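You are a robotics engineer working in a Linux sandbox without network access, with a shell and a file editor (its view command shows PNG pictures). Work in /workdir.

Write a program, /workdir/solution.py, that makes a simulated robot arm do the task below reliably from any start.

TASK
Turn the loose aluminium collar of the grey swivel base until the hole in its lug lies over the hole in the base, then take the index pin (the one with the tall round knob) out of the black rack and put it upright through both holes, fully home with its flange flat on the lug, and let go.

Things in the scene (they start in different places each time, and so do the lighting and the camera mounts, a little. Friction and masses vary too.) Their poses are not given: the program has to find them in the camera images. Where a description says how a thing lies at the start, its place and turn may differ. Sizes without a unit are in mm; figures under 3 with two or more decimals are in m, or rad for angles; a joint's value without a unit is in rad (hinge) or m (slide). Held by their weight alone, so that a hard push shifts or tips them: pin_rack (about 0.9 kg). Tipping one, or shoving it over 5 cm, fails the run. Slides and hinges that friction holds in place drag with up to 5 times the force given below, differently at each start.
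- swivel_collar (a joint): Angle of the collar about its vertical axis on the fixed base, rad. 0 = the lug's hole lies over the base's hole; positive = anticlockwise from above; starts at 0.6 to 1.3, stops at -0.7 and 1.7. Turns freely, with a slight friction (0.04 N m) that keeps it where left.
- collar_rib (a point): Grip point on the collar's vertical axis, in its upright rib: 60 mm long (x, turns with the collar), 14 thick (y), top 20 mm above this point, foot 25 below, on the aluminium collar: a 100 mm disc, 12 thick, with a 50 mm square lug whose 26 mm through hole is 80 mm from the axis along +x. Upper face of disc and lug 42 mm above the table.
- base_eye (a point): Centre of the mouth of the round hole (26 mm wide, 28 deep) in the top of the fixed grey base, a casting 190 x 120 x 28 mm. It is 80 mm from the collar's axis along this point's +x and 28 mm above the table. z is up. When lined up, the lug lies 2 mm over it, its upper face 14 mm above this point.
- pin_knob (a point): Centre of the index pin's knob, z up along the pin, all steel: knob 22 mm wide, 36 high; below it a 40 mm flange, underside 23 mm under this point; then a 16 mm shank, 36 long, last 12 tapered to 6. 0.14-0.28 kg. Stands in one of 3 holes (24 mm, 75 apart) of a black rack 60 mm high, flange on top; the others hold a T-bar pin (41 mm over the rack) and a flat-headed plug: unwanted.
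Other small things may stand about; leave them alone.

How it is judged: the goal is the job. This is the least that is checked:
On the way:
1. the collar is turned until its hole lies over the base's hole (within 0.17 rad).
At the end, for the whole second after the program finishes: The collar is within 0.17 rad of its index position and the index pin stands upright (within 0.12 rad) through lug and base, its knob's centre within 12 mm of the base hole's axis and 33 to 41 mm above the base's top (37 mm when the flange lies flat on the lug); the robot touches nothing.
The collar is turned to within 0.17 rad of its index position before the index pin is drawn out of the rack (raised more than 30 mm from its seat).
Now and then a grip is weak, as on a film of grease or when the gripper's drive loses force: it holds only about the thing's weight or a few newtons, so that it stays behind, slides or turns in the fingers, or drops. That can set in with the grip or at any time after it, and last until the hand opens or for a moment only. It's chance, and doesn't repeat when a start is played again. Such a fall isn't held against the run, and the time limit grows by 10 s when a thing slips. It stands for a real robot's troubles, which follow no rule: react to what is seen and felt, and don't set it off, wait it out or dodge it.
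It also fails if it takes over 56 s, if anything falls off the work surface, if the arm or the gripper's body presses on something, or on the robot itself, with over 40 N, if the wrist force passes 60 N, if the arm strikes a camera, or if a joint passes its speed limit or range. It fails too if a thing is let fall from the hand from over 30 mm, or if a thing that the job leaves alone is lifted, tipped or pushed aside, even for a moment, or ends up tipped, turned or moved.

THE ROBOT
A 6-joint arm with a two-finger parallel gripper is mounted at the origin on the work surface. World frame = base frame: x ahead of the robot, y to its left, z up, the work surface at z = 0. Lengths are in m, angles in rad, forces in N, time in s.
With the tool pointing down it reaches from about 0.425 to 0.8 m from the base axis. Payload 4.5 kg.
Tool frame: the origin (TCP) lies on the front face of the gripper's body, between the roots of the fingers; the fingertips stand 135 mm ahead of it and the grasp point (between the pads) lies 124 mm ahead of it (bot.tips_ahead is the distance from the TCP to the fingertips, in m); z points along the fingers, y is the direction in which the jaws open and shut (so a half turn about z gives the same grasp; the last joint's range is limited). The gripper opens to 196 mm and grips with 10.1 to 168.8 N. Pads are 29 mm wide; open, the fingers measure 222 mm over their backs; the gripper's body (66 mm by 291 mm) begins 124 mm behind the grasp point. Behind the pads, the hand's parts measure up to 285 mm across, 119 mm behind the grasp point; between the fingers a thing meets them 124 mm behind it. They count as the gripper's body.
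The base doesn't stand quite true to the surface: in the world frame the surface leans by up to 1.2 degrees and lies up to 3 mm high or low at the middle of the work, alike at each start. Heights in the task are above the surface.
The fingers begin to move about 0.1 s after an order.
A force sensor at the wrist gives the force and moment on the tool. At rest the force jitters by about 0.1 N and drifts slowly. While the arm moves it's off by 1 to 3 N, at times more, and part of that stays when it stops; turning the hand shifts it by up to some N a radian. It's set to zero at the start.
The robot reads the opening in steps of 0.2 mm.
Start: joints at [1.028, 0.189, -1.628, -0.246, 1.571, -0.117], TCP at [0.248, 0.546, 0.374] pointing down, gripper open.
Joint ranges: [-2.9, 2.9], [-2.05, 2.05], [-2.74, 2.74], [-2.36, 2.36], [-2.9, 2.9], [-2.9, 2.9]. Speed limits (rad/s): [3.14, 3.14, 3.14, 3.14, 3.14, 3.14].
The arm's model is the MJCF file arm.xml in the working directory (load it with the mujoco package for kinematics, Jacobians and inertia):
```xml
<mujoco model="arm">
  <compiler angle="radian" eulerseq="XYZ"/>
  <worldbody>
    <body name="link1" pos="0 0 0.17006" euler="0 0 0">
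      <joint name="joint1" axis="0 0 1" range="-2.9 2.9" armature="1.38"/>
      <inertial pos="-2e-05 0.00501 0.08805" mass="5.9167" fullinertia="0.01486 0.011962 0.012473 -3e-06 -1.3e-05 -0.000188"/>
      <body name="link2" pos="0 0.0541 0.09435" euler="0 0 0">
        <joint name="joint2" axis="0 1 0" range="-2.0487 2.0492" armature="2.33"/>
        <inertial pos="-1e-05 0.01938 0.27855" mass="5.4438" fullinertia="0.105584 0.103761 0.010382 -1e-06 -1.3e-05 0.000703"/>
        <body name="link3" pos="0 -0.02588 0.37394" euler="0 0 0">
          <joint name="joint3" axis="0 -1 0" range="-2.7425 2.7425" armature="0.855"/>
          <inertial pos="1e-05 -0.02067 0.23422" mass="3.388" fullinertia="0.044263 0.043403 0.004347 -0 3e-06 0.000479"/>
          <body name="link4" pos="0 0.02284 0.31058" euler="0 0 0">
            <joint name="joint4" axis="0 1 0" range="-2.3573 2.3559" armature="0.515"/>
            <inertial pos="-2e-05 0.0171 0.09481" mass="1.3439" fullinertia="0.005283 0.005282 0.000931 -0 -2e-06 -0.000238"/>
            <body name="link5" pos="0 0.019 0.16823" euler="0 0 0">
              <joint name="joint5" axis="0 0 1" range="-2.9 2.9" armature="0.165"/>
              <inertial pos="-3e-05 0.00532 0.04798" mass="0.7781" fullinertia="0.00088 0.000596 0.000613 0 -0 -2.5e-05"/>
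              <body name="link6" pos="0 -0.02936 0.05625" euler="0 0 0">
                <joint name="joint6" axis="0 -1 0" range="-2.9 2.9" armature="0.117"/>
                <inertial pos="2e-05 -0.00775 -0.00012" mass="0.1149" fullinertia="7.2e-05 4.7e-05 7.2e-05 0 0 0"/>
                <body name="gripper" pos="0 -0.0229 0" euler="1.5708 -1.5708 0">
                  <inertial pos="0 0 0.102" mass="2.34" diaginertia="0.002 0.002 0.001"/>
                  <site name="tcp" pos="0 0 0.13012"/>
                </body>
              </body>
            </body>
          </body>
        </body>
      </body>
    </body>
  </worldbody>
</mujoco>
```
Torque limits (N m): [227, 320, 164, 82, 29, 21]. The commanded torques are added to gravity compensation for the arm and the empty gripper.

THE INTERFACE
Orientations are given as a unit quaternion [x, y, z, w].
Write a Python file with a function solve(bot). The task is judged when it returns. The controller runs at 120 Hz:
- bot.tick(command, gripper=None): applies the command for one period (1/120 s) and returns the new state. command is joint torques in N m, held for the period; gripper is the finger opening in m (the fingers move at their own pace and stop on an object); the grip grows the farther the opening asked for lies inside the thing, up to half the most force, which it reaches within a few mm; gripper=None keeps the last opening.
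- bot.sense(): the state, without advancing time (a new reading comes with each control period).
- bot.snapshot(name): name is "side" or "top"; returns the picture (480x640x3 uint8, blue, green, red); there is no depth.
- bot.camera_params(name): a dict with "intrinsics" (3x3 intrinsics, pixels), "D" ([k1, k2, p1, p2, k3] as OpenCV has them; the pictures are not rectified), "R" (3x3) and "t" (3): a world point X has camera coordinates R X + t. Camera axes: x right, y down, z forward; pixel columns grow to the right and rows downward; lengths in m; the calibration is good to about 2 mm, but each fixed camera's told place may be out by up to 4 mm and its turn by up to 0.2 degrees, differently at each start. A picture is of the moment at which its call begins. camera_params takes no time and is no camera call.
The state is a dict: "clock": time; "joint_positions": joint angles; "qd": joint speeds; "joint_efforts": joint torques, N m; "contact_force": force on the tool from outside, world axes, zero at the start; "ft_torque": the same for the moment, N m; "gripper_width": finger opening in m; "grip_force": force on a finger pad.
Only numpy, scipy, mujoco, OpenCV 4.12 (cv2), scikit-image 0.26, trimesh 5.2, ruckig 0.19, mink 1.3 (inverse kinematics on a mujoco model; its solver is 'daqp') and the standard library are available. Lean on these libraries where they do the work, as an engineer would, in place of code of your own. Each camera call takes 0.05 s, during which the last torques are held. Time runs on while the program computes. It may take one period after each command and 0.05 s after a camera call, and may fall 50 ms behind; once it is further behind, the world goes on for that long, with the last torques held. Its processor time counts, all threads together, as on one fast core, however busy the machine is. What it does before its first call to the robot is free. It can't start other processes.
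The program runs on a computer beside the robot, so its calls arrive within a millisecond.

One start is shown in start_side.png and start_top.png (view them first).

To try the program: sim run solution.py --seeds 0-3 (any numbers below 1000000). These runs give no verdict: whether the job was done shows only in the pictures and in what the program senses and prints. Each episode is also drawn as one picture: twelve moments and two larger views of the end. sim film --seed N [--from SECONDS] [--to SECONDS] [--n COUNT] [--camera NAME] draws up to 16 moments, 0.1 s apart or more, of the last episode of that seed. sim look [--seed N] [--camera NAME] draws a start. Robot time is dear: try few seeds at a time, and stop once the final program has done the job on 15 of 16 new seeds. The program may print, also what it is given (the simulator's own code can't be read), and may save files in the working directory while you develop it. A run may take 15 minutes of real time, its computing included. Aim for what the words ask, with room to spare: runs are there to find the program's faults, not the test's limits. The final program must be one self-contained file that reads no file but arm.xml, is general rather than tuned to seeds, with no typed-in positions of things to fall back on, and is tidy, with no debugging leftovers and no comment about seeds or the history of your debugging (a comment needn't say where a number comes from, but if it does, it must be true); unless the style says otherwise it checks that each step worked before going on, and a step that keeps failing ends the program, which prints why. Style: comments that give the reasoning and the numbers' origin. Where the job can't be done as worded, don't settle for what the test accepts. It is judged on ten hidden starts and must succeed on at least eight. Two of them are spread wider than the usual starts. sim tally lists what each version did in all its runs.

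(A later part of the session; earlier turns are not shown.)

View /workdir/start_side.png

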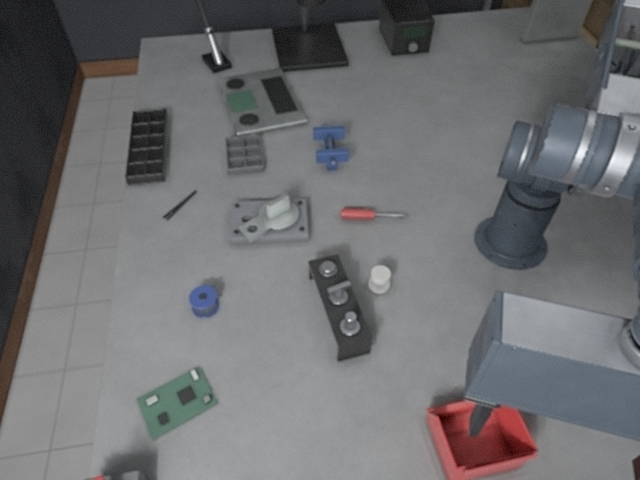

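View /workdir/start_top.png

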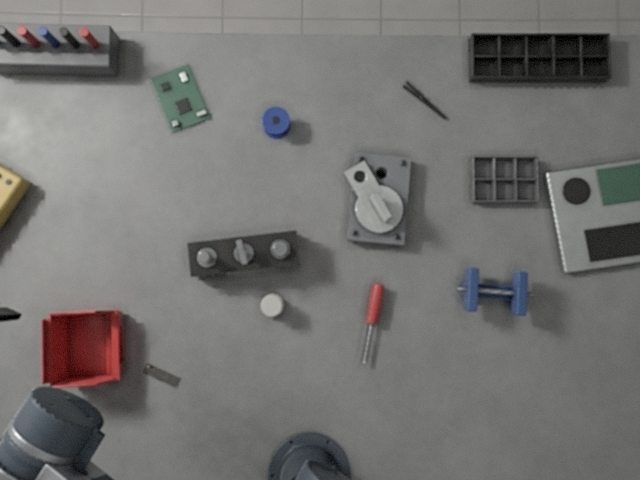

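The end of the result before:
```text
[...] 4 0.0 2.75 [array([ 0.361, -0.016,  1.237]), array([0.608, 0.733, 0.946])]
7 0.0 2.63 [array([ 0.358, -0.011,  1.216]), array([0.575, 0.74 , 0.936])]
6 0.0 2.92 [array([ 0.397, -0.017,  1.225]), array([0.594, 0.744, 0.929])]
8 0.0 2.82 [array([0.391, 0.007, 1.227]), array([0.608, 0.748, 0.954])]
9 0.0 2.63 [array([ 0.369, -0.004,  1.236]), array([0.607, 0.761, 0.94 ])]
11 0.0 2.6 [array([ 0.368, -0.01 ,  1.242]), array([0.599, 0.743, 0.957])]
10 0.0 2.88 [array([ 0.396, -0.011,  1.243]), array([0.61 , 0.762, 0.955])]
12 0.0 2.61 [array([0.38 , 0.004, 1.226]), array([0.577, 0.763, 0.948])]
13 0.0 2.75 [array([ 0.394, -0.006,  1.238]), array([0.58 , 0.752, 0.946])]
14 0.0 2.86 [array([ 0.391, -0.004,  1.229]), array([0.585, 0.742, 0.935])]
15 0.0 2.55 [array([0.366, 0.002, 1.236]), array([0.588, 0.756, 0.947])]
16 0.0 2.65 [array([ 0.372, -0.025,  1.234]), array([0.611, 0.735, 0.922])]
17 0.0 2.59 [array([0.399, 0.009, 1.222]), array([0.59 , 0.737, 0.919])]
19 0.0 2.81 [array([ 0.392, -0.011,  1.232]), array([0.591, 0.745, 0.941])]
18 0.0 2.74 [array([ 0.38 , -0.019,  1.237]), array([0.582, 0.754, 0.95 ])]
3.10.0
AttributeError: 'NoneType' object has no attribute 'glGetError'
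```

```bash
cd /workdir; cat > /tmp/o.py <<'E'
import pickle,cv2,numpy as np
def proj(c,P):
    return cv2.projectPoints(P.reshape(-1,3),cv2.Rodrigues(c['R'])[0],c['t'],c['intrinsics'],c['D'])[0].reshape(P.shape[:-1]+(2,)).astype(np.float32)
def ortho(d,n,z,x0,x1,y0,y1,r):
    X,Y=np.meshgrid(np.arange(x1,x0,-r),np.arange(y1,y0,-r),indexing='ij')
    uv=proj(d['cam'][n],np.dstack([X,Y,X*0+z]))
    im=np.mean(d['im'][n],0).astype(np.float32)
    return cv2.remap(im,uv,None,cv2.INTER_CUBIC)
if __name__=='__main__':
  D=[pickle.load(open(f'data/s{s}.pkl','rb')) for s in range(20)]
  ims=[ortho(d,'top',.035,.43,.78,-.33,0.02,.001)[:350,:350] for d in D]
  cv2.imwrite('/tmp/a.png',np.clip(1.3*np.vstack([np.hstack(ims[i:i+5]) for i in range(0,20,5)]),0,255))
  ims=[ortho(d,'side',.06,.38,.73,-.03,0.37,.001)[:350,:400] for d in D]
  cv2.imwrite('/tmp/b.png',np.clip(1.3*np.vstack([np.hstack(ims[i:i+5]) for i in range(0,20,5)]),0,255))
  ims=[ortho(d,'top',.06,.38,.73,-.03,0.37,.001)[:350,:400] for d in D]
  cv2.imwrite('/tmp/c.png',np.clip(1.3*np.vstack([np.hstack(ims[i:i+5]) for i in range(0,20,5)]),0,255))
E
python /tmp/o.py
```

View /tmp/a.png

View /tmp/b.png

View /tmp/c.png

```text
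[ WARN:0@1.188] global loadsave.cpp:1063 imwrite_ Unsupported depth image for selected encoder is fallbacked to CV_8U.
```

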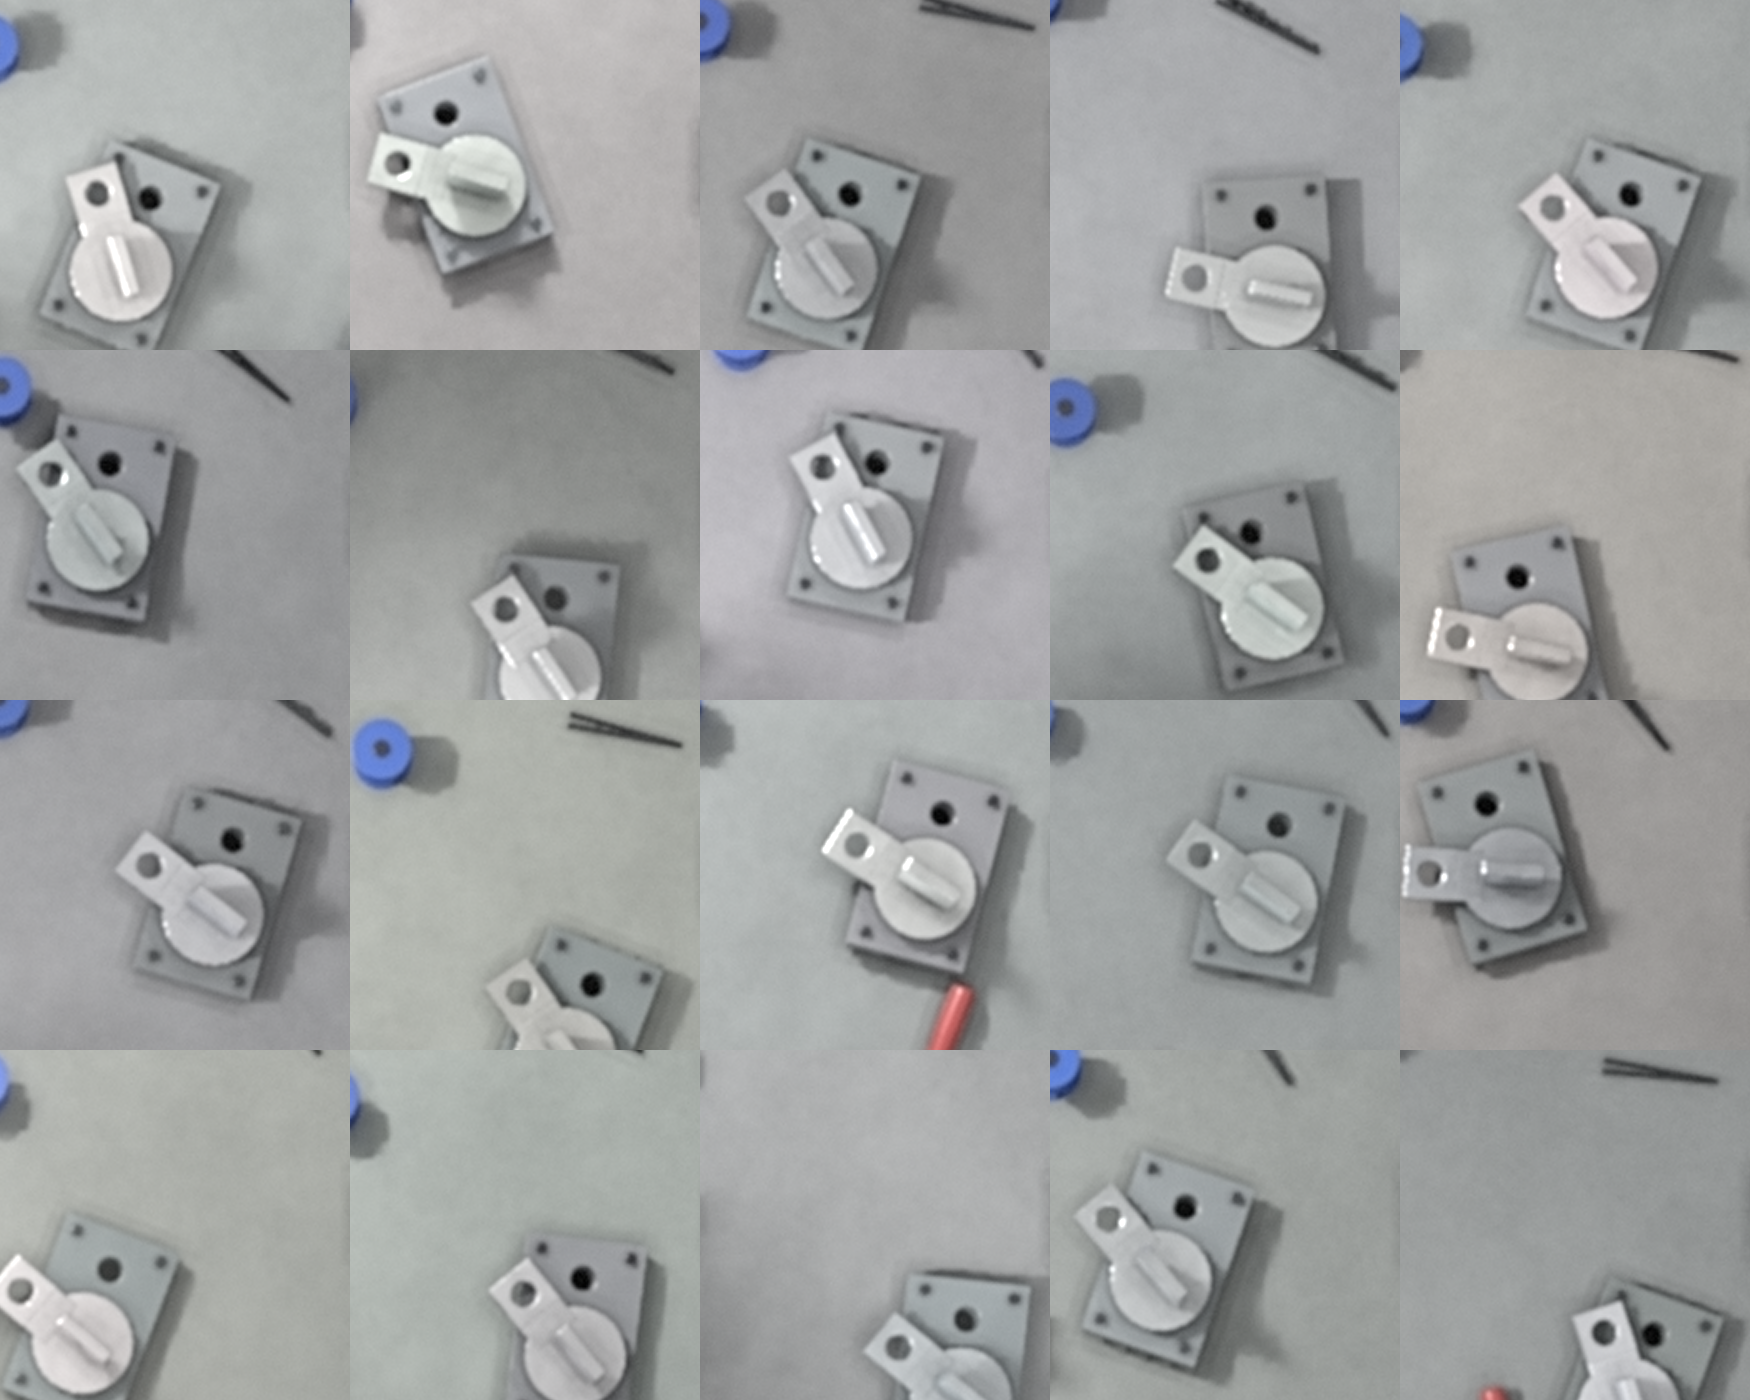

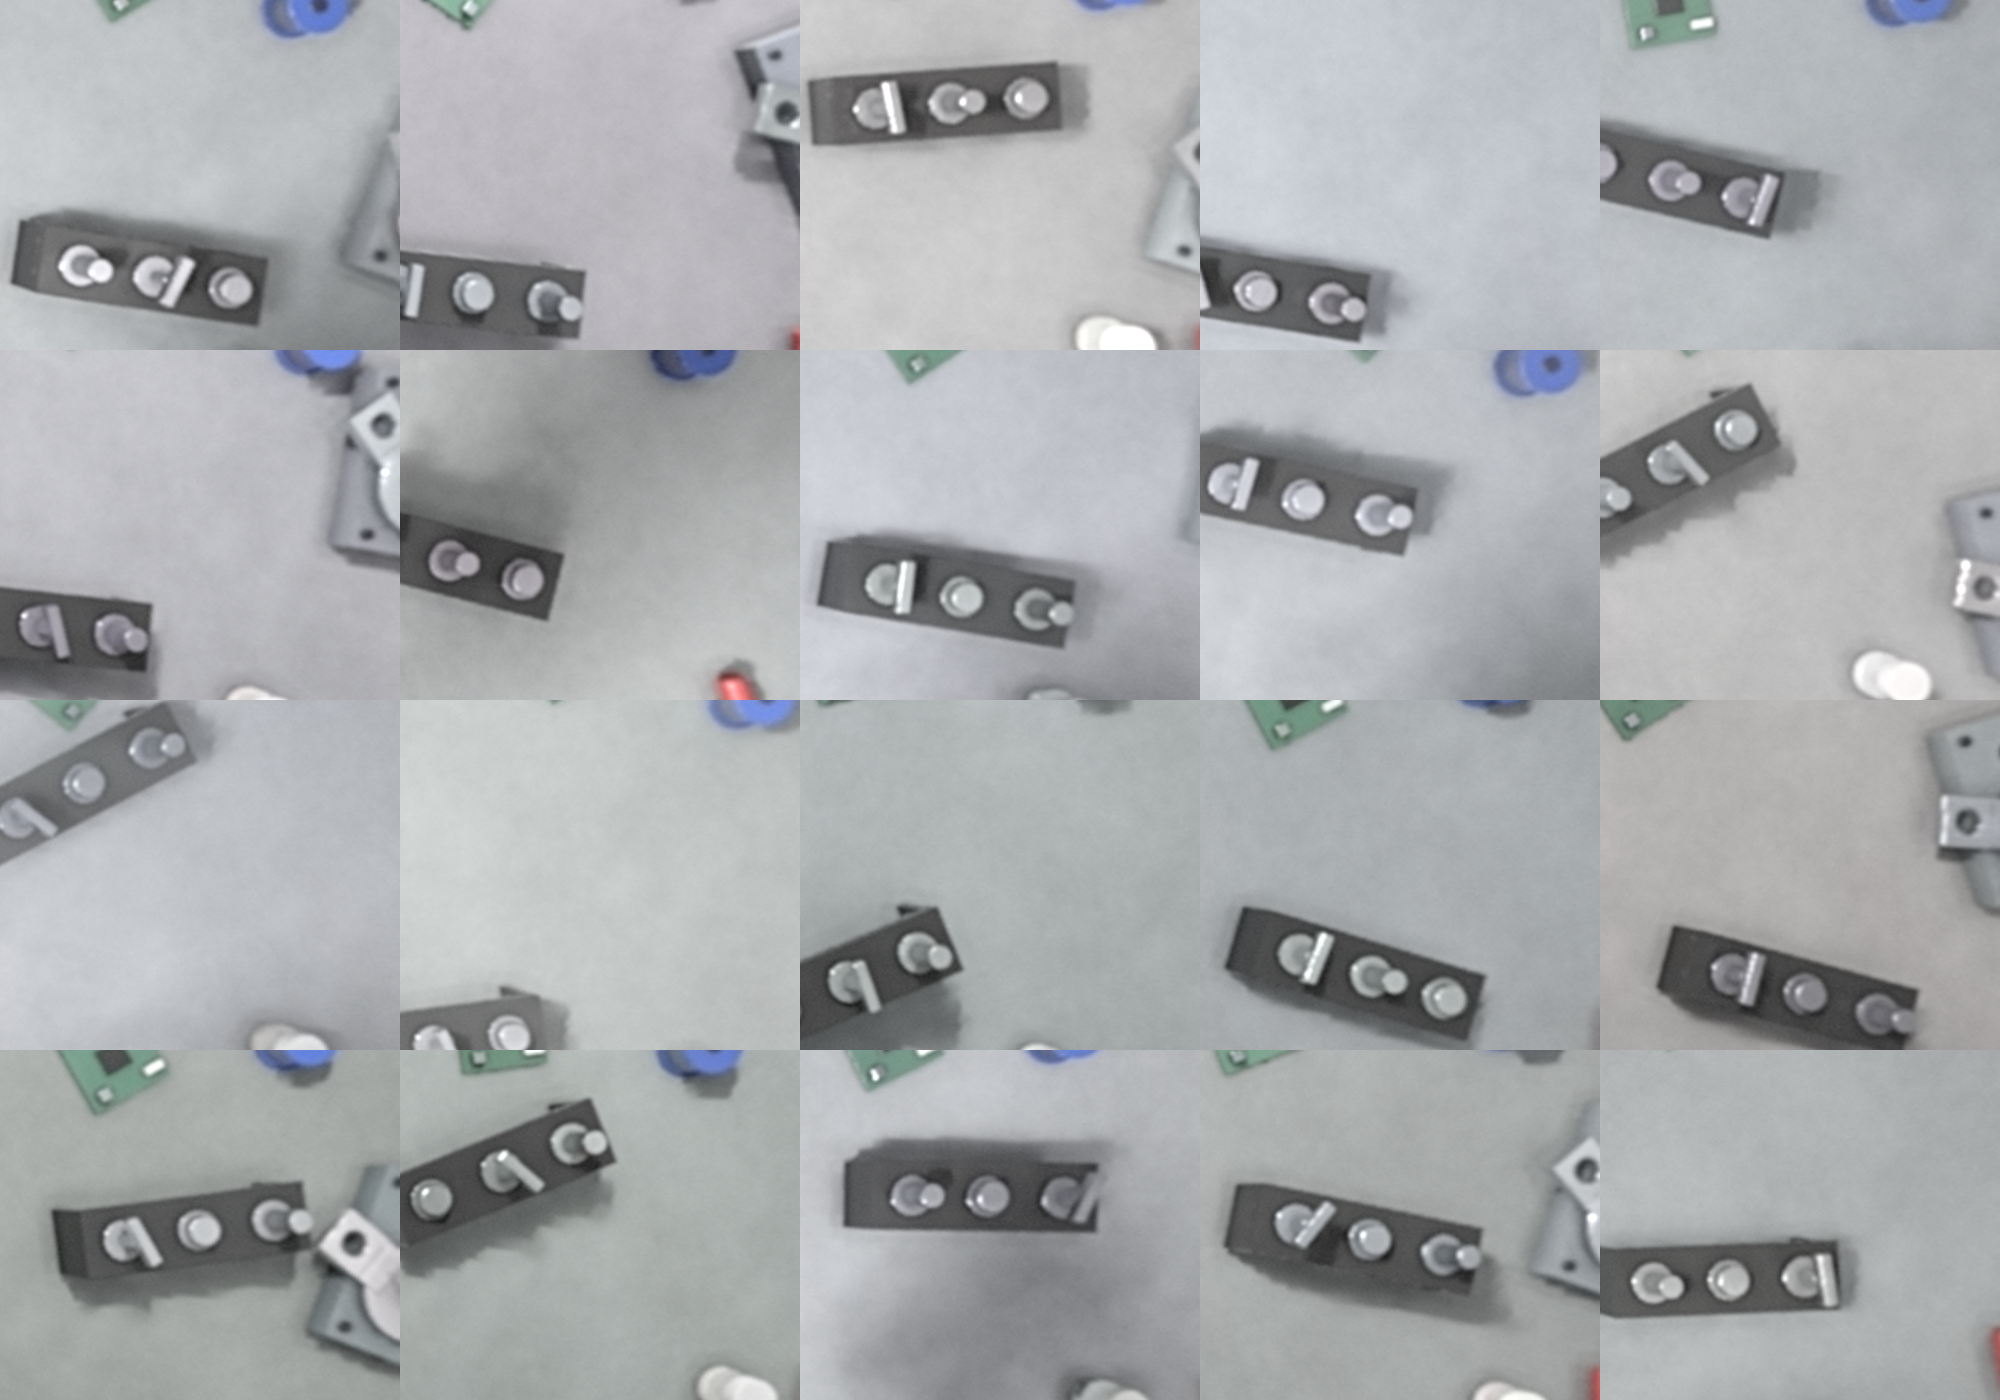

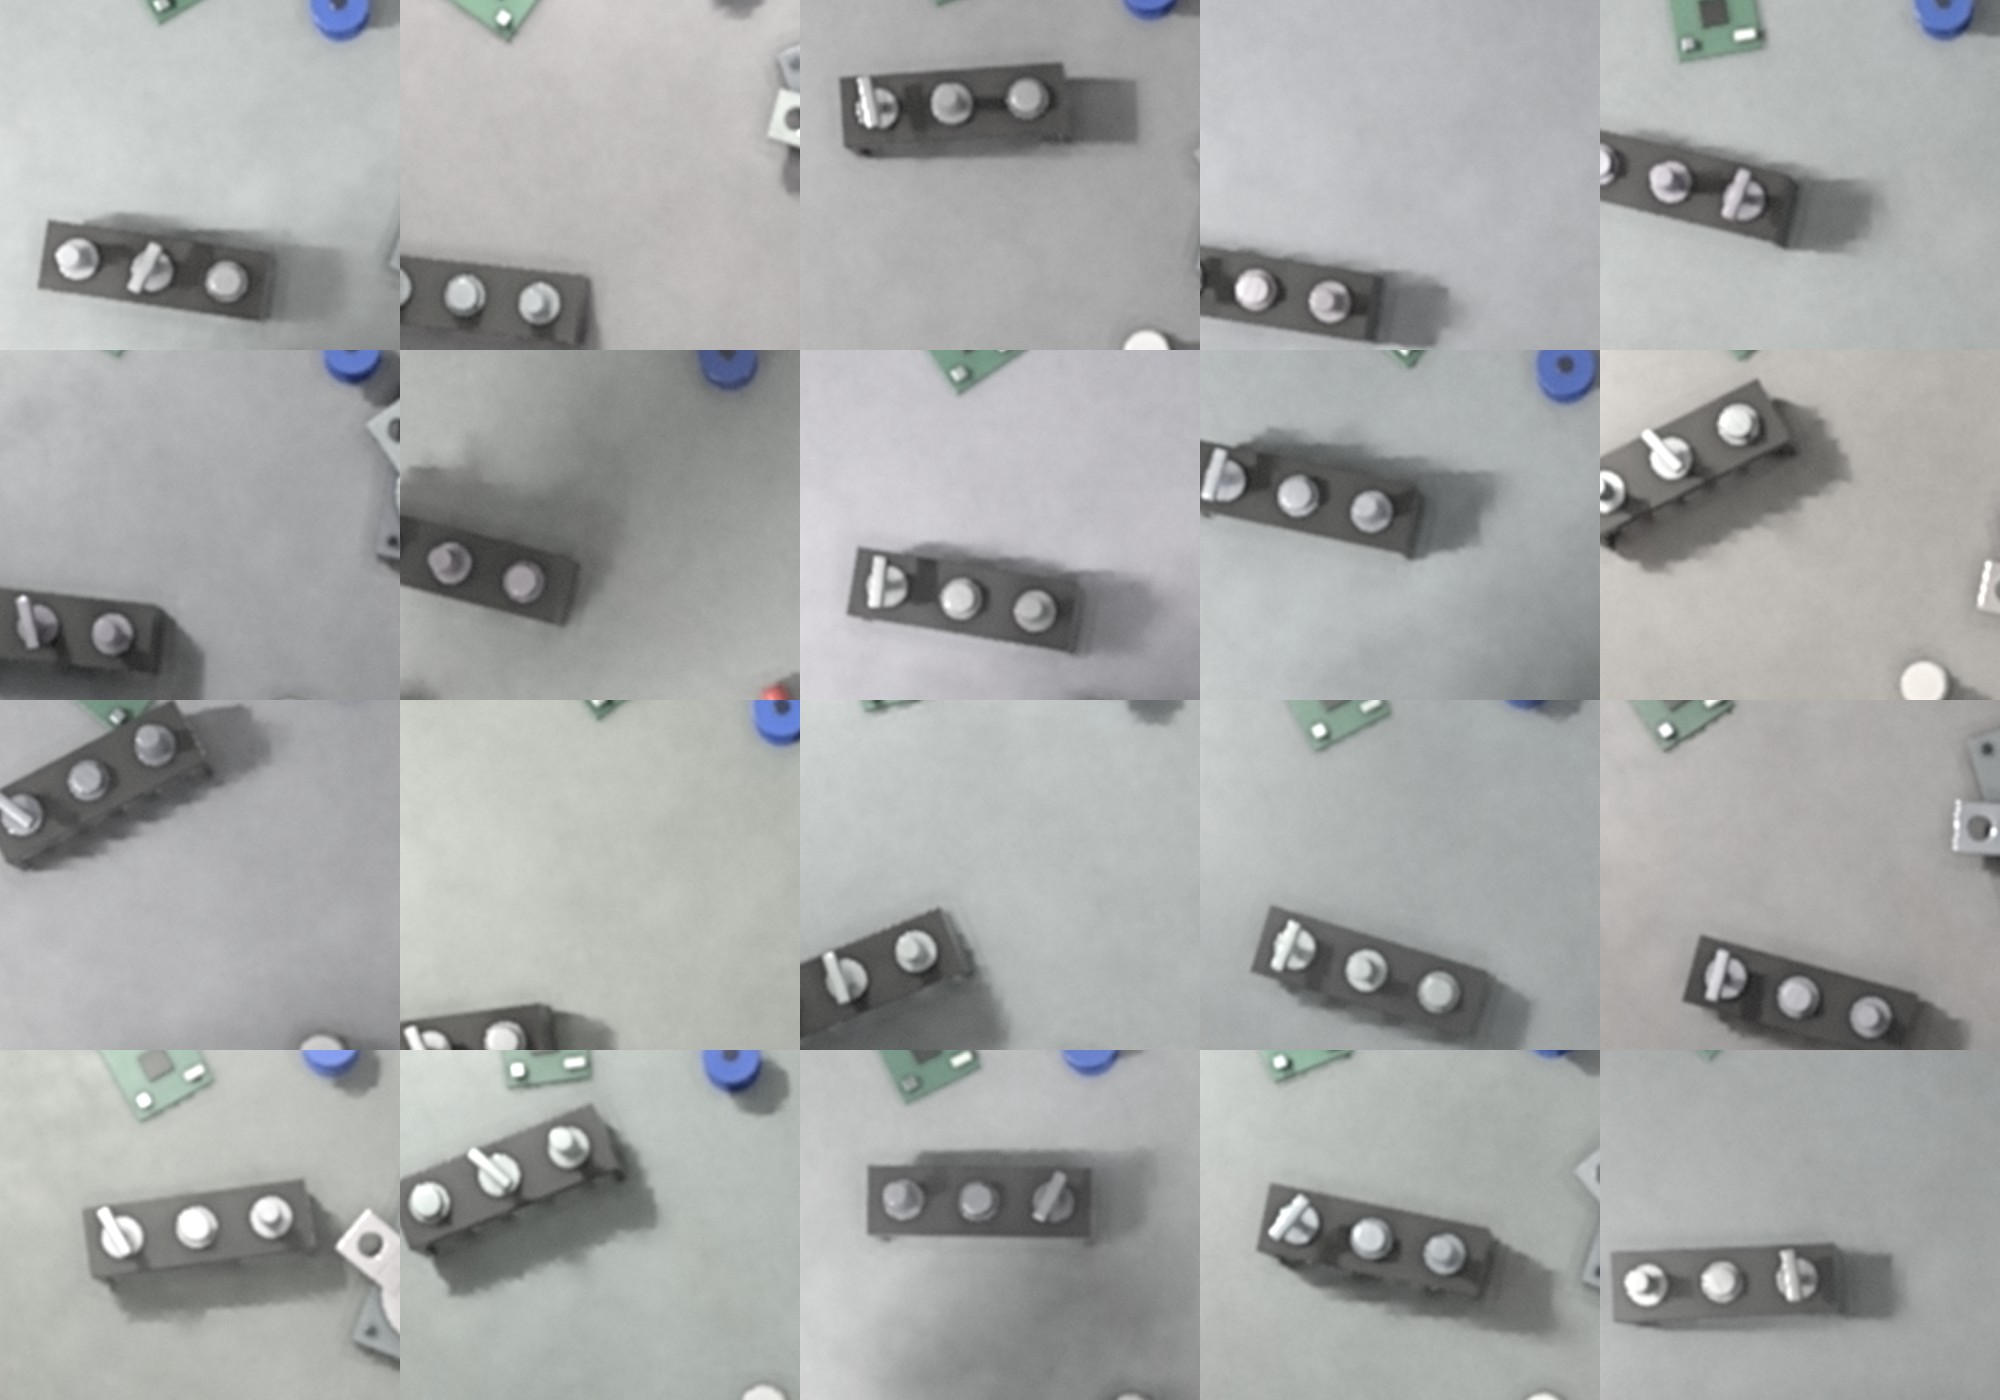

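```bash
cd /workdir; mkdir -p dev; cat > dev/vis.py <<'E'
import cv2, numpy as np
from scipy import ndimage, optimize
MM=1e-3
def table_z(x,y): return 0*x
def rot_z(a):
    c,s=np.cos(a),np.sin(a); return np.array([[c,-s,0],[s,c,0],[0,0,1.]])
class View:
    def __init__(self, params, frames):
        self.K,self.D,self.R,self.t=(np.asarray(params[k],float) for k in ('intrinsics','D','R','t'))
        self.colour=cv2.undistort(np.mean(frames,axis=0,dtype=np.float32),self.K,self.D)
        self.log=np.log(self.colour.mean(axis=2)+15)
        self.eye=-self.R.T@self.t
    def project(self,P):
        h=(P@self.R.T+self.t)@self.K.T
        return h[...,:2]/h[...,2:]
    def sample(self,P,image=None):
        uv=self.project(P)
        return ndimage.map_coordinates(self.log if image is None else image,[uv[...,1],uv[...,0]],order=1,mode='nearest')
    def contrast(self,P,N,d=1.5*MM):
        return self.sample(P-d*N)-self.sample(P+d*N)
def circle(x,y,z,r,sign,n=24,start=0,stop=2*np.pi):
    a=start+(np.arange(n)+.5)/n*(stop-start)
    N=np.c_[np.cos(a),np.sin(a),0*a]
    return np.c_[(np.array([x,y,z])+r*N)*MM,N,np.full(n,sign)]
def line(a,b,z,sign,step=6):
    a,b=np.array(a,float),np.array(b,float);L=np.linalg.norm(b-a);n=max(int(L/step),1)
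    p=a+(np.arange(n)[:,None]+.5)/n*(b-a);d=(b-a)/L
    return np.c_[p*MM,np.full(n,z*MM),np.tile([d[1],-d[0],0,sign],(n,1))]
def box(x0,x1,hw,z,sign,step=6):
    c=[(x0,-hw),(x1,-hw),(x1,hw),(x0,hw)]
    return np.vstack([line(c[i],c[(i+1)%4],z,sign,step) for i in range(4)])
COLLAR=np.vstack([circle(0,0,42,50,1,50,.55,2*np.pi-.55),line((46,-25),(105,-25),42,1),line((105,-25),(105,25),42,1),line((105,25),(46,25),42,1),circle(80,0,42,13,-1,20)])
BASE=np.vstack([box(-65,125,60,28,0,10),circle(80,0,28,13,-1,24)]+[circle(x,y,30,5,-1,8) for x in (-50,110) for y in (-45,45)])
RACK=np.vstack([box(-110,110,33,60,-1,10)]+[circle(x,0,63,20,1,20) for x in (-75,0,75)])
def place(model,x,y,yaw,dz=0):
    R=rot_z(yaw)
    P=model[:,:3]@R.T+[x,y,dz]; P[:,2]+=table_z(P[:,0],P[:,1])
    return P,model[:,3:6]@R.T
def support(view,model,x,y,yaw,dz=0,d=1.5*MM):
    c=view.contrast(*place(model,x,y,yaw,dz),d)
    c=np.where(model[:,6]==0,np.abs(c),c*model[:,6])
    return c/(np.abs(c)+.1)
def refine(score,start,steps):
    start,steps=np.array(start,float),np.array(steps,float)
    n=len(start)
    r=optimize.minimize(lambda u:-score(start+u*steps),np.zeros(n),method='Nelder-Mead',options=dict(initial_simplex=np.vstack([np.zeros(n),np.eye(n)]),xatol=.03,fatol=1e-3))
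    return start+r.x*steps,-r.fun
GRID=np.meshgrid(np.arange(.2,.9,.002),np.arange(-.55,.55,.002),indexing='ij')
def find_discs(view,z,r,count):
    X,Y=GRID
    im=view.sample(np.dstack([X,Y,table_z(X,Y)+z])).astype(np.float32)
    gx,gy=np.gradient(cv2.GaussianBlur(im,(0,0),.7))
    m=np.hypot(gx,gy)+.01
    n=int(r/.002)+3;u,v=np.mgrid[-n:n+1,-n:n+1]*.002;rho=np.hypot(u,v)+1e-9
    w=np.exp(-.5*((rho-r)/.0015)**2);w/=w.sum()
    s=-cv2.filter2D(gx/m,-1,w*u/rho)-cv2.filter2D(gy/m,-1,w*v/rho)
    pk=np.flatnonzero(s==ndimage.maximum_filter(s,11))
    pk=pk[np.argsort(-s.flat[pk])[:count]]
    return np.c_[X.flat[pk],Y.flat[pk]],s.flat[pk]
def find_swivel(view):
    A=np.arange(0,2*np.pi,.05);best=[]
    for x,y in find_discs(view,.042,.05,4)[0]:
        c=[support(view,COLLAR,x,y,a,d=.003).mean() for a in A];b=[support(view,BASE,x,y,a,d=.003).mean() for a in A]
        best.append((max(c)+max(b),x,y,A[np.argmax(b)],A[np.argmax(c)]))
    best.sort(reverse=True)
    p,s=refine(lambda p:support(view,COLLAR,p[0],p[1],p[3]).mean()+support(view,BASE,*p[:3]).mean(),best[0][1:],[.002,.002,.02,.02])
    return p,s,[b[0] for b in best[:2]]
def find_rack(view):
    C,_=find_discs(view,.063,.02,14);best=[]
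    for i,a in enumerate(C):
        for b in C[:i]:
            d=b-a;L=np.linalg.norm(d);yaw=np.arctan2(d[1],d[0])
            for c in ([a,b] if abs(L-.075)<.012 else [(a+b)/2] if abs(L-.15)<.012 else []):
                best.append((support(view,RACK,*c,yaw,d=.003).mean(),*c,yaw))
    p,s=refine(lambda p:support(view,RACK,*p).mean(),max(best)[1:],[.002,.002,.02])
    return p,s
E
cat > dev/t1.py <<'E'
import sys;sys.path.insert(0,'dev')
from vis import *
import pickle,time
A=[];B=[];C=[];Cs=[]
np.set_printoptions(precision=4,suppress=True,linewidth=200)
def patch(v,x,y,yaw,z,xr,yr):
    X,Y=np.meshgrid(np.arange(*xr,.5),np.arange(*yr,.5))
    P=np.dstack([X,Y,0*X+z])*MM@rot_z(yaw).T+[x,y,0]
    im=v.sample(P);return im-im.mean()
for s in range(20):
    d=pickle.load(open(f'data/s{s}.pkl','rb'));t=time.time()
    v=View(d['cam']['top'],d['im']['top']);w=View(d['cam']['side'],d['im']['side'])
    p,sc,b=find_swivel(v);r,rs=find_rack(v)
    print(s,p,round((p[3]-p[2])%(2*np.pi),2),np.array([sc]+b),r,round(rs,2),round(time.time()-t,2))
    A.append(patch(v,*p[:3],28,(-100,150),(-80,80)));B.append(patch(v,p[0],p[1],p[3],42,(-100,150),(-80,80)));C.append(patch(v,*r,60,(-125,125),(-80,80)))
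im=np.vstack([np.mean(x,0) for x in (A,B,C)])
cv2.imwrite('/tmp/a.png',cv2.resize(np.clip(128+im*250,0,255).astype(np.uint8),None,fx=2,fy=2))
E
python dev/t1.py
```

View /tmp/a.png

```text
0 [ 0.5071 -0.0997  5.891   0.2848] 0.68 [1.277  1.4591 0.6844] [0.4604 0.2176 1.423 ] 0.64 0.24
1 [ 0.5913 -0.1049  0.3631  1.2688] 0.91 [1.0958 1.1972 0.6102] [ 0.4341  0.3054 -1.6791] 0.55 0.23
2 [ 0.5105 -0.1055  5.9577  0.6255] 0.95 [1.223  1.3151 0.7212] [ 0.6258  0.2178 -1.5024] 0.56 0.22
3 [ 0.4823 -0.2029  0.0597  1.3337] 1.27 [1.1232 1.2582 0.4852] [ 0.4409  0.3143 -1.7285] 0.66 0.23
4 [ 0.511  -0.1855  5.9462  0.7233] 1.06 [1.2455 1.3704 0.7017] [ 0.5484  0.2987 -1.8039] 0.61 0.23
5 [ 0.5879 -0.0763  6.1116  0.6062] 0.78 [1.2339 1.3633 0.7218] [ 0.4557  0.3323 -1.6713] 0.5 0.18
6 [ 0.4513 -0.1787  6.1813  0.5723] 0.67 [1.156  1.2465 0.6982] [ 0.5176  0.3188 -1.8223] 0.64 0.16
7 [ 0.5904 -0.1405  6.0658  0.4948] 0.71 [1.22   1.3507 0.6888] [ 0.4816  0.2083 -1.7306] 0.63 0.15
8 [ 0.5194 -0.2013  0.2208  0.9202] 0.7 [1.2496 1.3077 0.7015] [ 0.5841  0.2716 -1.7906] 0.58 0.15
9 [ 0.4748 -0.1155  0.2179  1.352 ] 1.13 [1.176  1.3222 0.6902] [0.6236 0.2997 2.025 ] 0.48 0.16
10 [ 0.564  -0.1917  6.0038  0.9073] 1.19 [1.1935 1.2813 0.5949] [ 0.6509  0.282  -1.0811] 0.49 0.16
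11 [ 0.4205 -0.1936  5.9054  0.5935] 0.97 [1.1634 1.3267 0.4551] [0.3784 0.3398 1.7095] 0.52 0.16
12 [ 0.5892 -0.2025  6.0274  0.9835] 1.24 [1.1801 1.3185 0.6305] [ 0.4487  0.3225 -1.1862] 0.64 0.16
13 [ 0.5766 -0.1945  6.0889  0.9404] 1.13 [1.1252 1.2882 0.6661] [0.4597 0.2037 1.2733] 0.54 0.16
14 [ 0.5997 -0.0897  0.2876  1.4977] 1.21 [1.1818 1.387  0.7393] [0.4342 0.1712 1.3071] 0.55 0.16
15 [ 0.4852 -0.0612  5.9224  0.8537] 1.21 [1.1893 1.2525 0.6474] [ 0.555   0.1737 -1.4402] 0.49 0.16
16 [ 0.4722 -0.2034  6.1606  0.6766] 0.8 [1.1729 1.2512 0.7085] [ 0.6069  0.2716 -1.19  ] 0.45 0.16
17 [ 0.43   -0.2386  6.1735  0.866 ] 0.98 [1.1924 1.2956 0.6197] [0.5792 0.1917 1.5586] 0.58 0.16
18 [ 0.5478 -0.0895  5.9483  0.6916] 1.03 [1.1865 1.3006 0.7073] [ 0.5426  0.1987 -1.7808] 0.5 0.16
19 [ 0.4201 -0.2071  5.9326  0.3075] 0.66 [1.2774 1.3482 0.6377] [0.4986 0.2479 1.5989] 0.55 0.17
```

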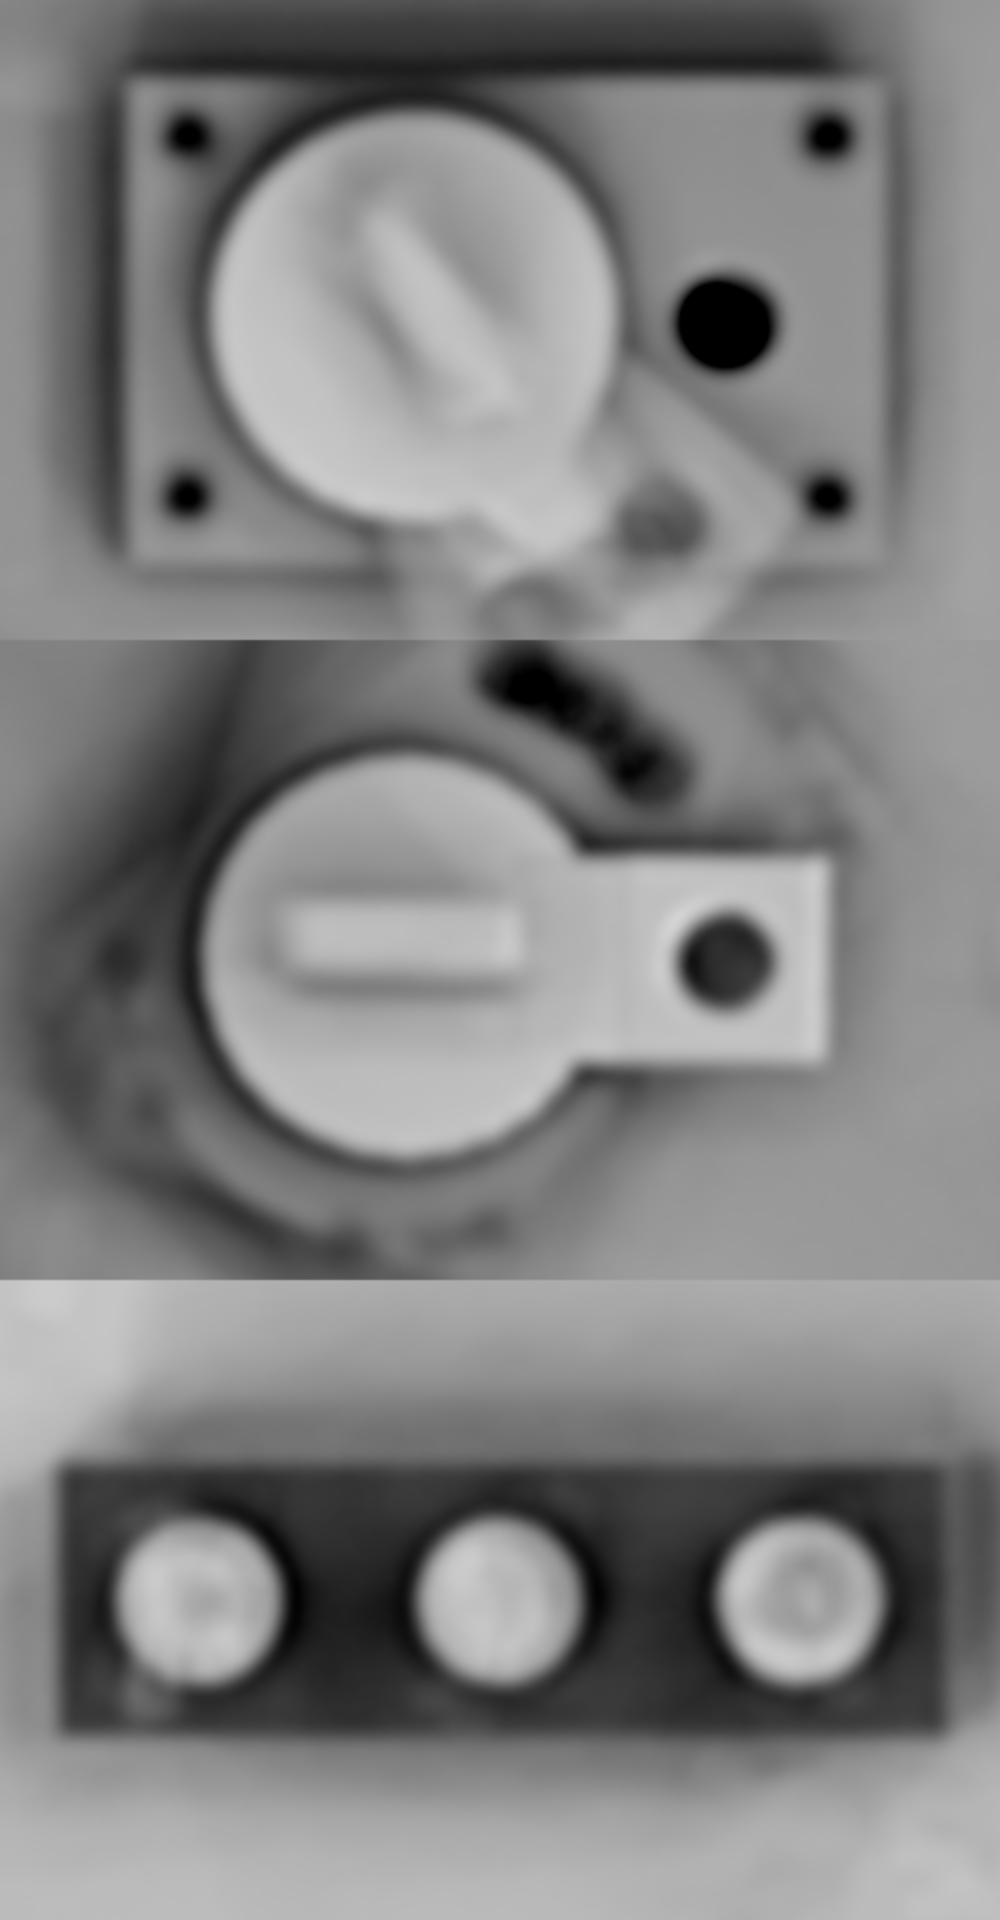

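```bash
cd /workdir; sed -i 's/box(-65,125,60/box(-70,120,60/; s/circle(x,y,30,5,-1,8) for x in (-50,110)/circle(x,y,31,5,-1,8) for x in (-55,105)/' dev/vis.py
cat > dev/t2.py <<'E'
import sys;sys.path.insert(0,'dev')
from vis import *
import pickle,time
np.set_printoptions(precision=4,suppress=True,linewidth=200)
FL=circle(0,0,63,20,1,32);KN=circle(0,0,101,11,1,24)
Z=[];T=[]
for s in range(20):
    d=pickle.load(open(f'data/s{s}.pkl','rb'));t=time.time()
    v=View(d['cam']['top'],d['im']['top']);w=View(d['cam']['side'],d['im']['side'])
    p,sc,b=find_swivel(v);r,rs=find_rack(v)
    def best(f):
        g=np.arange(-.012,.0121,.002)
        return refine(f,max(((a,b) for a in g for b in g),key=f),[.001,.001])
    o1,s1=best(lambda o:support(w,COLLAR,p[0]+o[0],p[1]+o[1],p[3]).mean()+support(w,BASE,p[0]+o[0],p[1]+o[1],p[2]).mean())
    o2,s2=best(lambda o:support(w,RACK,r[0]+o[0],r[1]+o[1],r[2]).mean())
    for q,o,z in((p,o1,.04),(r,o2,.06)):
        P=np.r_[q[:2],z];a=(v.eye-P)/(v.eye-P)[2];b=(w.eye-P)/(w.eye-P)[2]
        Z.append([*q[:2],o[1]/(a[1]-b[1])])
    out=[];row=[]
    for k in(-.075,0,.075):
        c=r[:2]+k*np.array([np.cos(r[2]),np.sin(r[2])])
        c2,_=refine(lambda c:support(v,FL,*c,0).mean(),c,[.001,.001])
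        _,a=refine(lambda c:support(w,KN,*c,0).mean()-.02*np.sum((c-c2-o2)**2)/.002**2,c2+o2,[.001,.001])
        b=support(v,KN,*c2,0).mean()
        out.append((a,b,np.linalg.norm(c2-c)*1e3))
        X,Y=np.meshgrid(np.arange(-45,45,.75),np.arange(-45,45,.75));row.append(w.sample(np.dstack([X,Y,0*X+75])*MM+[*(c+o2),0]))
    out=np.array(out);T.append(np.hstack([row[i] for i in np.argsort(-out[:,0])]))
    print(s,(o1*1e3).round(1),round(s1,2),(o2*1e3).round(1),round(s2,2),*out.T.round(2))
Z=np.array(Z);c=np.linalg.lstsq(np.c_[np.ones(len(Z)),Z[:,0]-.55,Z[:,1]],Z[:,2],rcond=None)[0];print(c,np.std(Z[:,2]))
cv2.imwrite('/tmp/a.png',np.clip(1.2*np.exp(np.vstack([np.hstack(T[i:i+4]) for i in range(0,20,4)])),0,255).astype(np.uint8))
E
python dev/t2.py
```

View /tmp/a.png

```text
0 [-4.5  2.7] 1.07 [-6.2 -1.4] 0.48 [-0.31  0.27  0.78] [0.3  0.47 0.63] [0.75 1.19 0.69]
1 [ 1.6 -4. ] 0.94 [ 2.5 -7.1] 0.53 [0.38 0.05 0.66] [0.31 0.33 0.61] [0.66 1.37 0.79]
2 [2.4 6.7] 0.96 [1.2 4.7] 0.65 [ 0.47  0.75 -0.24] [0.27 0.56 0.33] [0.55 0.93 0.48]
3 [-1.4  1.2] 0.71 [-0.4  1.6] 0.62 [ 0.31 -0.01  0.76] [0.32 0.52 0.5 ] [1.16 0.78 0.65]
4 [4.8 5.6] 0.75 [1.9 2.8] 0.61 [0.27 0.72 0.42] [0.23 0.65 0.42] [0.94 0.59 2.23]
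5 [1.9 1.8] 1.06 [-0.3  0.3] 0.54 [0.04 0.34 0.72] [0.18 0.32 0.59] [0.73 1.   1.92]
6 [0.7 4.1] 0.93 [2.6 2.6] 0.64 [ 0.23  0.78 -0.03] [0.26 0.65 0.35] [2.9  0.54 0.87]
7 [2.9 2.9] 0.9 [2.7 2.1] 0.53 [ 0.49 -0.03  0.7 ] [0.42 0.36 0.5 ] [1.65 0.54 1.02]
8 [-2.6 -3.4] 0.96 [-2.8 -2.9] 0.53 [0.41 0.   0.74] [0.3  0.39 0.63] [2.71 0.62 0.55]
9 [-2.   7.7] 0.89 [-7.   3.7] 0.59 [-0.06  0.29  0.69] [0.46 0.31 0.7 ] [1.77 2.65 1.87]
10 [-0.7  8.6] 0.73 [-3.5  6.3] 0.54 [ 0.32 -0.    0.65] [0.34 0.22 0.65] [1.33 1.85 1.63]
11 [ 7.8 -0.5] 0.74 [ 8.2 -1.7] 0.5 [-0.05  0.31  0.69] [0.45 0.38 0.68] [1.41 0.56 0.82]
12 [ 2.5 -0.7] 1.1 [0.7 0.7] 0.61 [0.33 0.41 0.78] [0.34 0.33 0.59] [1.67 1.34 2.16]
13 [-5.2 -0.5] 1.06 [-6.2 -3.6] 0.59 [-0.29  0.77  0.34] [0.34 0.46 0.39] [0.78 0.25 1.85]
14 [ 3.6 -2.5] 1.01 [ 1.9 -3.4] 0.57 [ 0.48 -0.    0.47] [0.5  0.36 0.44] [1.26 1.04 1.54]
15 [-2.3  2.4] 1.16 [-4.8 -1.4] 0.52 [0.39 0.02 0.66] [0.16 0.44 0.49] [2.47 2.39 1.83]
16 [ 6.3 -0.9] 0.91 [ 1.6 -1.5] 0.6 [0.09 0.33 0.77] [0.3  0.2  0.69] [2.34 2.44 1.83]
17 [ 4.5 -8.4] 0.92 [ 5.1 -5.4] 0.51 [0.09 0.04 0.77] [0.38 0.26 0.62] [1.47 1.24 0.23]
18 [0.2 6.1] 1.12 [-1.8  4.3] 0.56 [0.36 0.   0.71] [0.42 0.44 0.55] [0.95 1.69 1.  ]
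19 [ 1.9 -5.3] 0.91 [ 2.7 -5.1] 0.6 [ 0.16 -0.01  0.75] [0.24 0.44 0.64] [0.19 0.59 1.37]
[-0.0014 -0.0218  0.0021] 0.0048939388635446685
```

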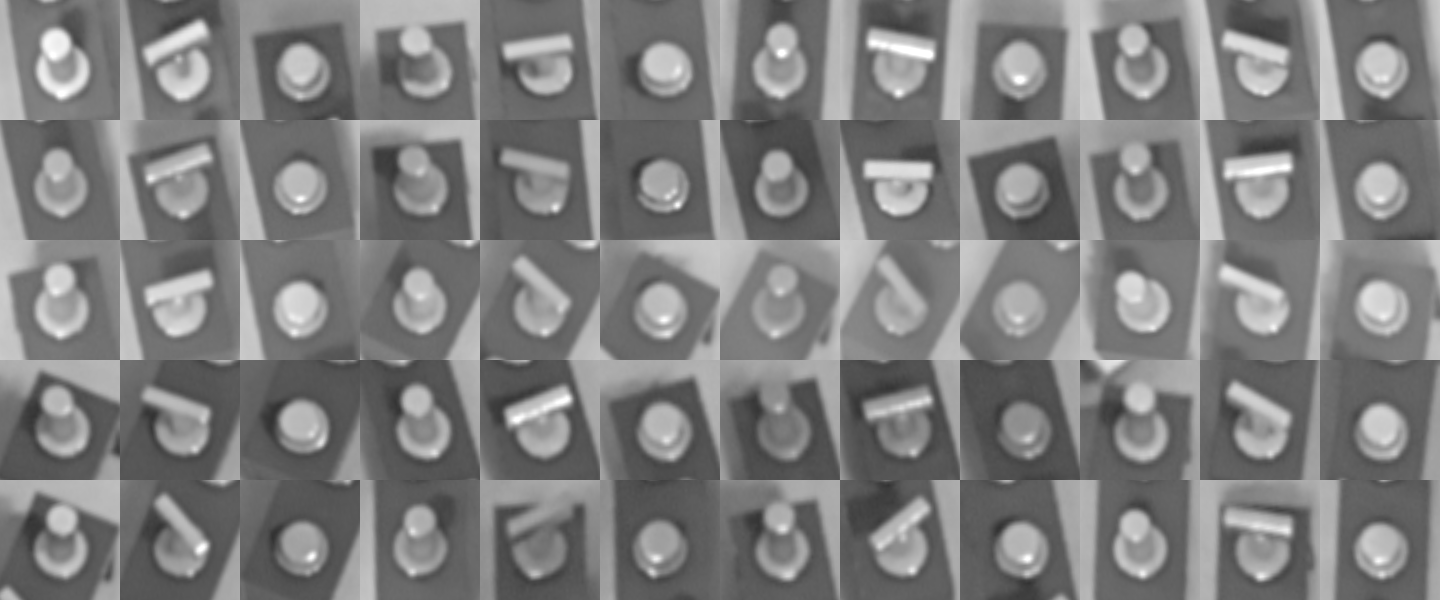

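```bash
cd /workdir; cat > dev/arm.py <<'E'
import mujoco, numpy as np, ruckig
from scipy.spatial.transform import Rotation
DT=1/120
class Arm:
    def __init__(self,bot):
        self.model=mujoco.MjModel.from_xml_path('arm.xml');self.model.opt.gravity[:]=0
        self.data=mujoco.MjData(self.model)
        self.bot=bot;self.state=bot.sense()
        self.q=self.state['joint_positions'].copy();self.qd=np.zeros(6);self.integral=np.zeros(6)
        self.opening=None;self.log=[]
    def fk(self,q):
        self.data.qpos[:]=q;mujoco.mj_kinematics(self.model,self.data)
        R=self.data.site_xmat[0].reshape(3,3).copy()
        return self.data.site_xpos[0]+.124*R[:,2],R
    def ik(self,p,R,q):
        q=q.copy();J=np.zeros((6,6))
        for _ in range(40):
            p0,R0=self.fk(q)
            e=np.r_[p-p0,Rotation.from_matrix(R@R0.T).as_rotvec()]
            if np.abs(e).max()<1e-7:return q
            mujoco.mj_comPos(self.model,self.data);mujoco.mj_jac(self.model,self.data,J[:3],J[3:],p0,self.model.nbody-1)
            d=np.linalg.solve(J.T@J+1e-6*np.eye(6),J.T@e);q+=d*min(1,.4/np.abs(d).max())
    def step(self,q):
        qd=(q-self.q)/DT;qdd=np.clip((qd-self.qd)/DT,-12,12)
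        s=self.state;e=self.q-s['joint_positions'];ed=(qd+self.qd)/2-s['qd']
        W=30
        self.integral+=e*DT
        self.data.qpos[:]=s['joint_positions'];self.data.qvel[:]=self.qd
        self.data.qacc[:]=qdd+W*W*(e+5*self.integral)+1.6*W*ed
        mujoco.mj_inverse(self.model,self.data)
        tau=self.data.qfrc_inverse.copy()
        self.log.append(np.r_[s['clock'],self.q,s['joint_positions'],s['qd'],tau,s['contact_force'],s['gripper_width'],s['grip_force'],self.fk(self.q)[0],self.fk(s['joint_positions'])[0],qdd])
        self.q,self.qd=q,qd
        self.state=self.bot.tick(tau,self.opening)
    def wait(self,t):
        for _ in range(round(t/DT)):self.step(self.q)
    def move(self,q):
        q0=self.q;L=np.abs(q-q0).max()
        for u in profile(L,1.2,3,20):self.step(q0+u*(q-q0))
    def line(self,p,v,stop=None):
        p0,R=self.fk(self.q)
        for u in profile(np.linalg.norm(p-p0),v,1,10):
            self.step(self.ik(p0+u*(p-p0),R,self.q))
            if stop and stop():return True
def profile(L,v,a,j):
    inp=ruckig.InputParameter(1);inp.target_position=[L];inp.max_velocity=[v];inp.max_acceleration=[a];inp.max_jerk=[j]
    tr=ruckig.Trajectory(1);ruckig.Ruckig(1).calculate(inp,tr)
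    n=int(tr.duration/DT)+1
    return [tr.at_time(tr.duration*(i+1)/n)[0][0]/L for i in range(n)]
def down(yaw):
    c,s=np.cos(yaw),np.sin(yaw);return np.array([[c,s,0],[s,-c,0],[0,0,-1.]])
E
cat dev/arm.py > probe.py; cat >> probe.py <<'E'
def solve(bot):
    a=Arm(bot);print(a.fk(a.q));a.opening=0.01
    for x,y in ((.68,.13),(.58,.36),(.44,.04),(.43,-.22),(.68,-.15)):
        a.move(a.ik(np.array([x,y,.17]),down(0),a.q));a.line(np.array([x,y,.025]),.25);a.wait(.2)
        f=a.state['contact_force'][2]
        a.line(np.array([x,y,-.005]),.015,lambda:a.state['contact_force'][2]-f>5)
        print(a.fk(a.state['joint_positions'])[0]-[0,0,.0112],a.q.round(2))
        a.line(np.array([x,y,.17]),.25)
    np.save('data/log.npy',a.log)
E
python -c "
import sys;sys.path.insert(0,'dev')
from arm import *
class B:
  def sense(s):return {'joint_positions':np.array([1.028, 0.189, -1.628, -0.246, 1.571, -0.117])}
a=Arm(B());print(a.fk(a.q))
for x,y in ((.68,.13),(.58,.36),(.44,.04),(.43,-.22),(.68,-.15)): print(a.ik(np.array([x,y,.17]),down(0),a.q),a.ik(np.array([x,y,.01]),down(0),a.q))
"
python - <<'E'
import sys;sys.path.insert(0,'dev')
from vis import *;import pickle
d=pickle.load(open('data/s0.pkl','rb'));v=View(d['cam']['top'],d['im']['top']);im=v.colour.astype(np.uint8)
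for x,y in ((.68,.13),(.58,.36),(.44,.04),(.43,-.22),(.68,-.15)): cv2.circle(im,tuple(int(i) for i in v.project(np.array([x,y,0]))),12,(0,0,255))
cv2.imwrite('/tmp/a.png',im)
E
```

View /tmp/a.png

```text
(array([0.24775035, 0.54645929, 0.24956963]), array([[ 4.13049475e-01,  9.10708544e-01, -2.82947801e-04],
       [ 9.10708570e-01, -4.13049508e-01, -6.76777426e-05],
       [-1.78506148e-04, -2.29728731e-04, -9.99999958e-01]]))
[ 0.08752722  0.49246742 -1.46643353 -0.3881043   1.57079267  0.08752355] [ 0.08752722  0.73478523 -1.64851203 -0.81250062  1.57079267  0.08752355]
[ 0.45268229  0.46838236 -1.5050395  -0.40262393  1.57079302  0.45267862] [ 0.45268229  0.71701698 -1.68716065 -0.8333797   1.57079302  0.45267862]
[-0.06858526 -0.14969474 -2.25340301 -0.53291219  1.57079266 -0.06858893] [-0.06858524  0.35070736 -2.51944454 -1.29935583  1.57079266 -0.06858891]
[-0.61846811 -0.03126493 -2.14999118 -0.54793205  1.57079333 -0.61847178] [-0.61846811  0.40433418 -2.38789068 -1.22143066  1.57079333 -0.61847178]
[-0.31789224  0.50257776 -1.45005606 -0.38183864  1.57079284 -0.31789591] [-0.31789224  0.74229268 -1.63219825 -0.80369575  1.57079284 -0.31789591]
```

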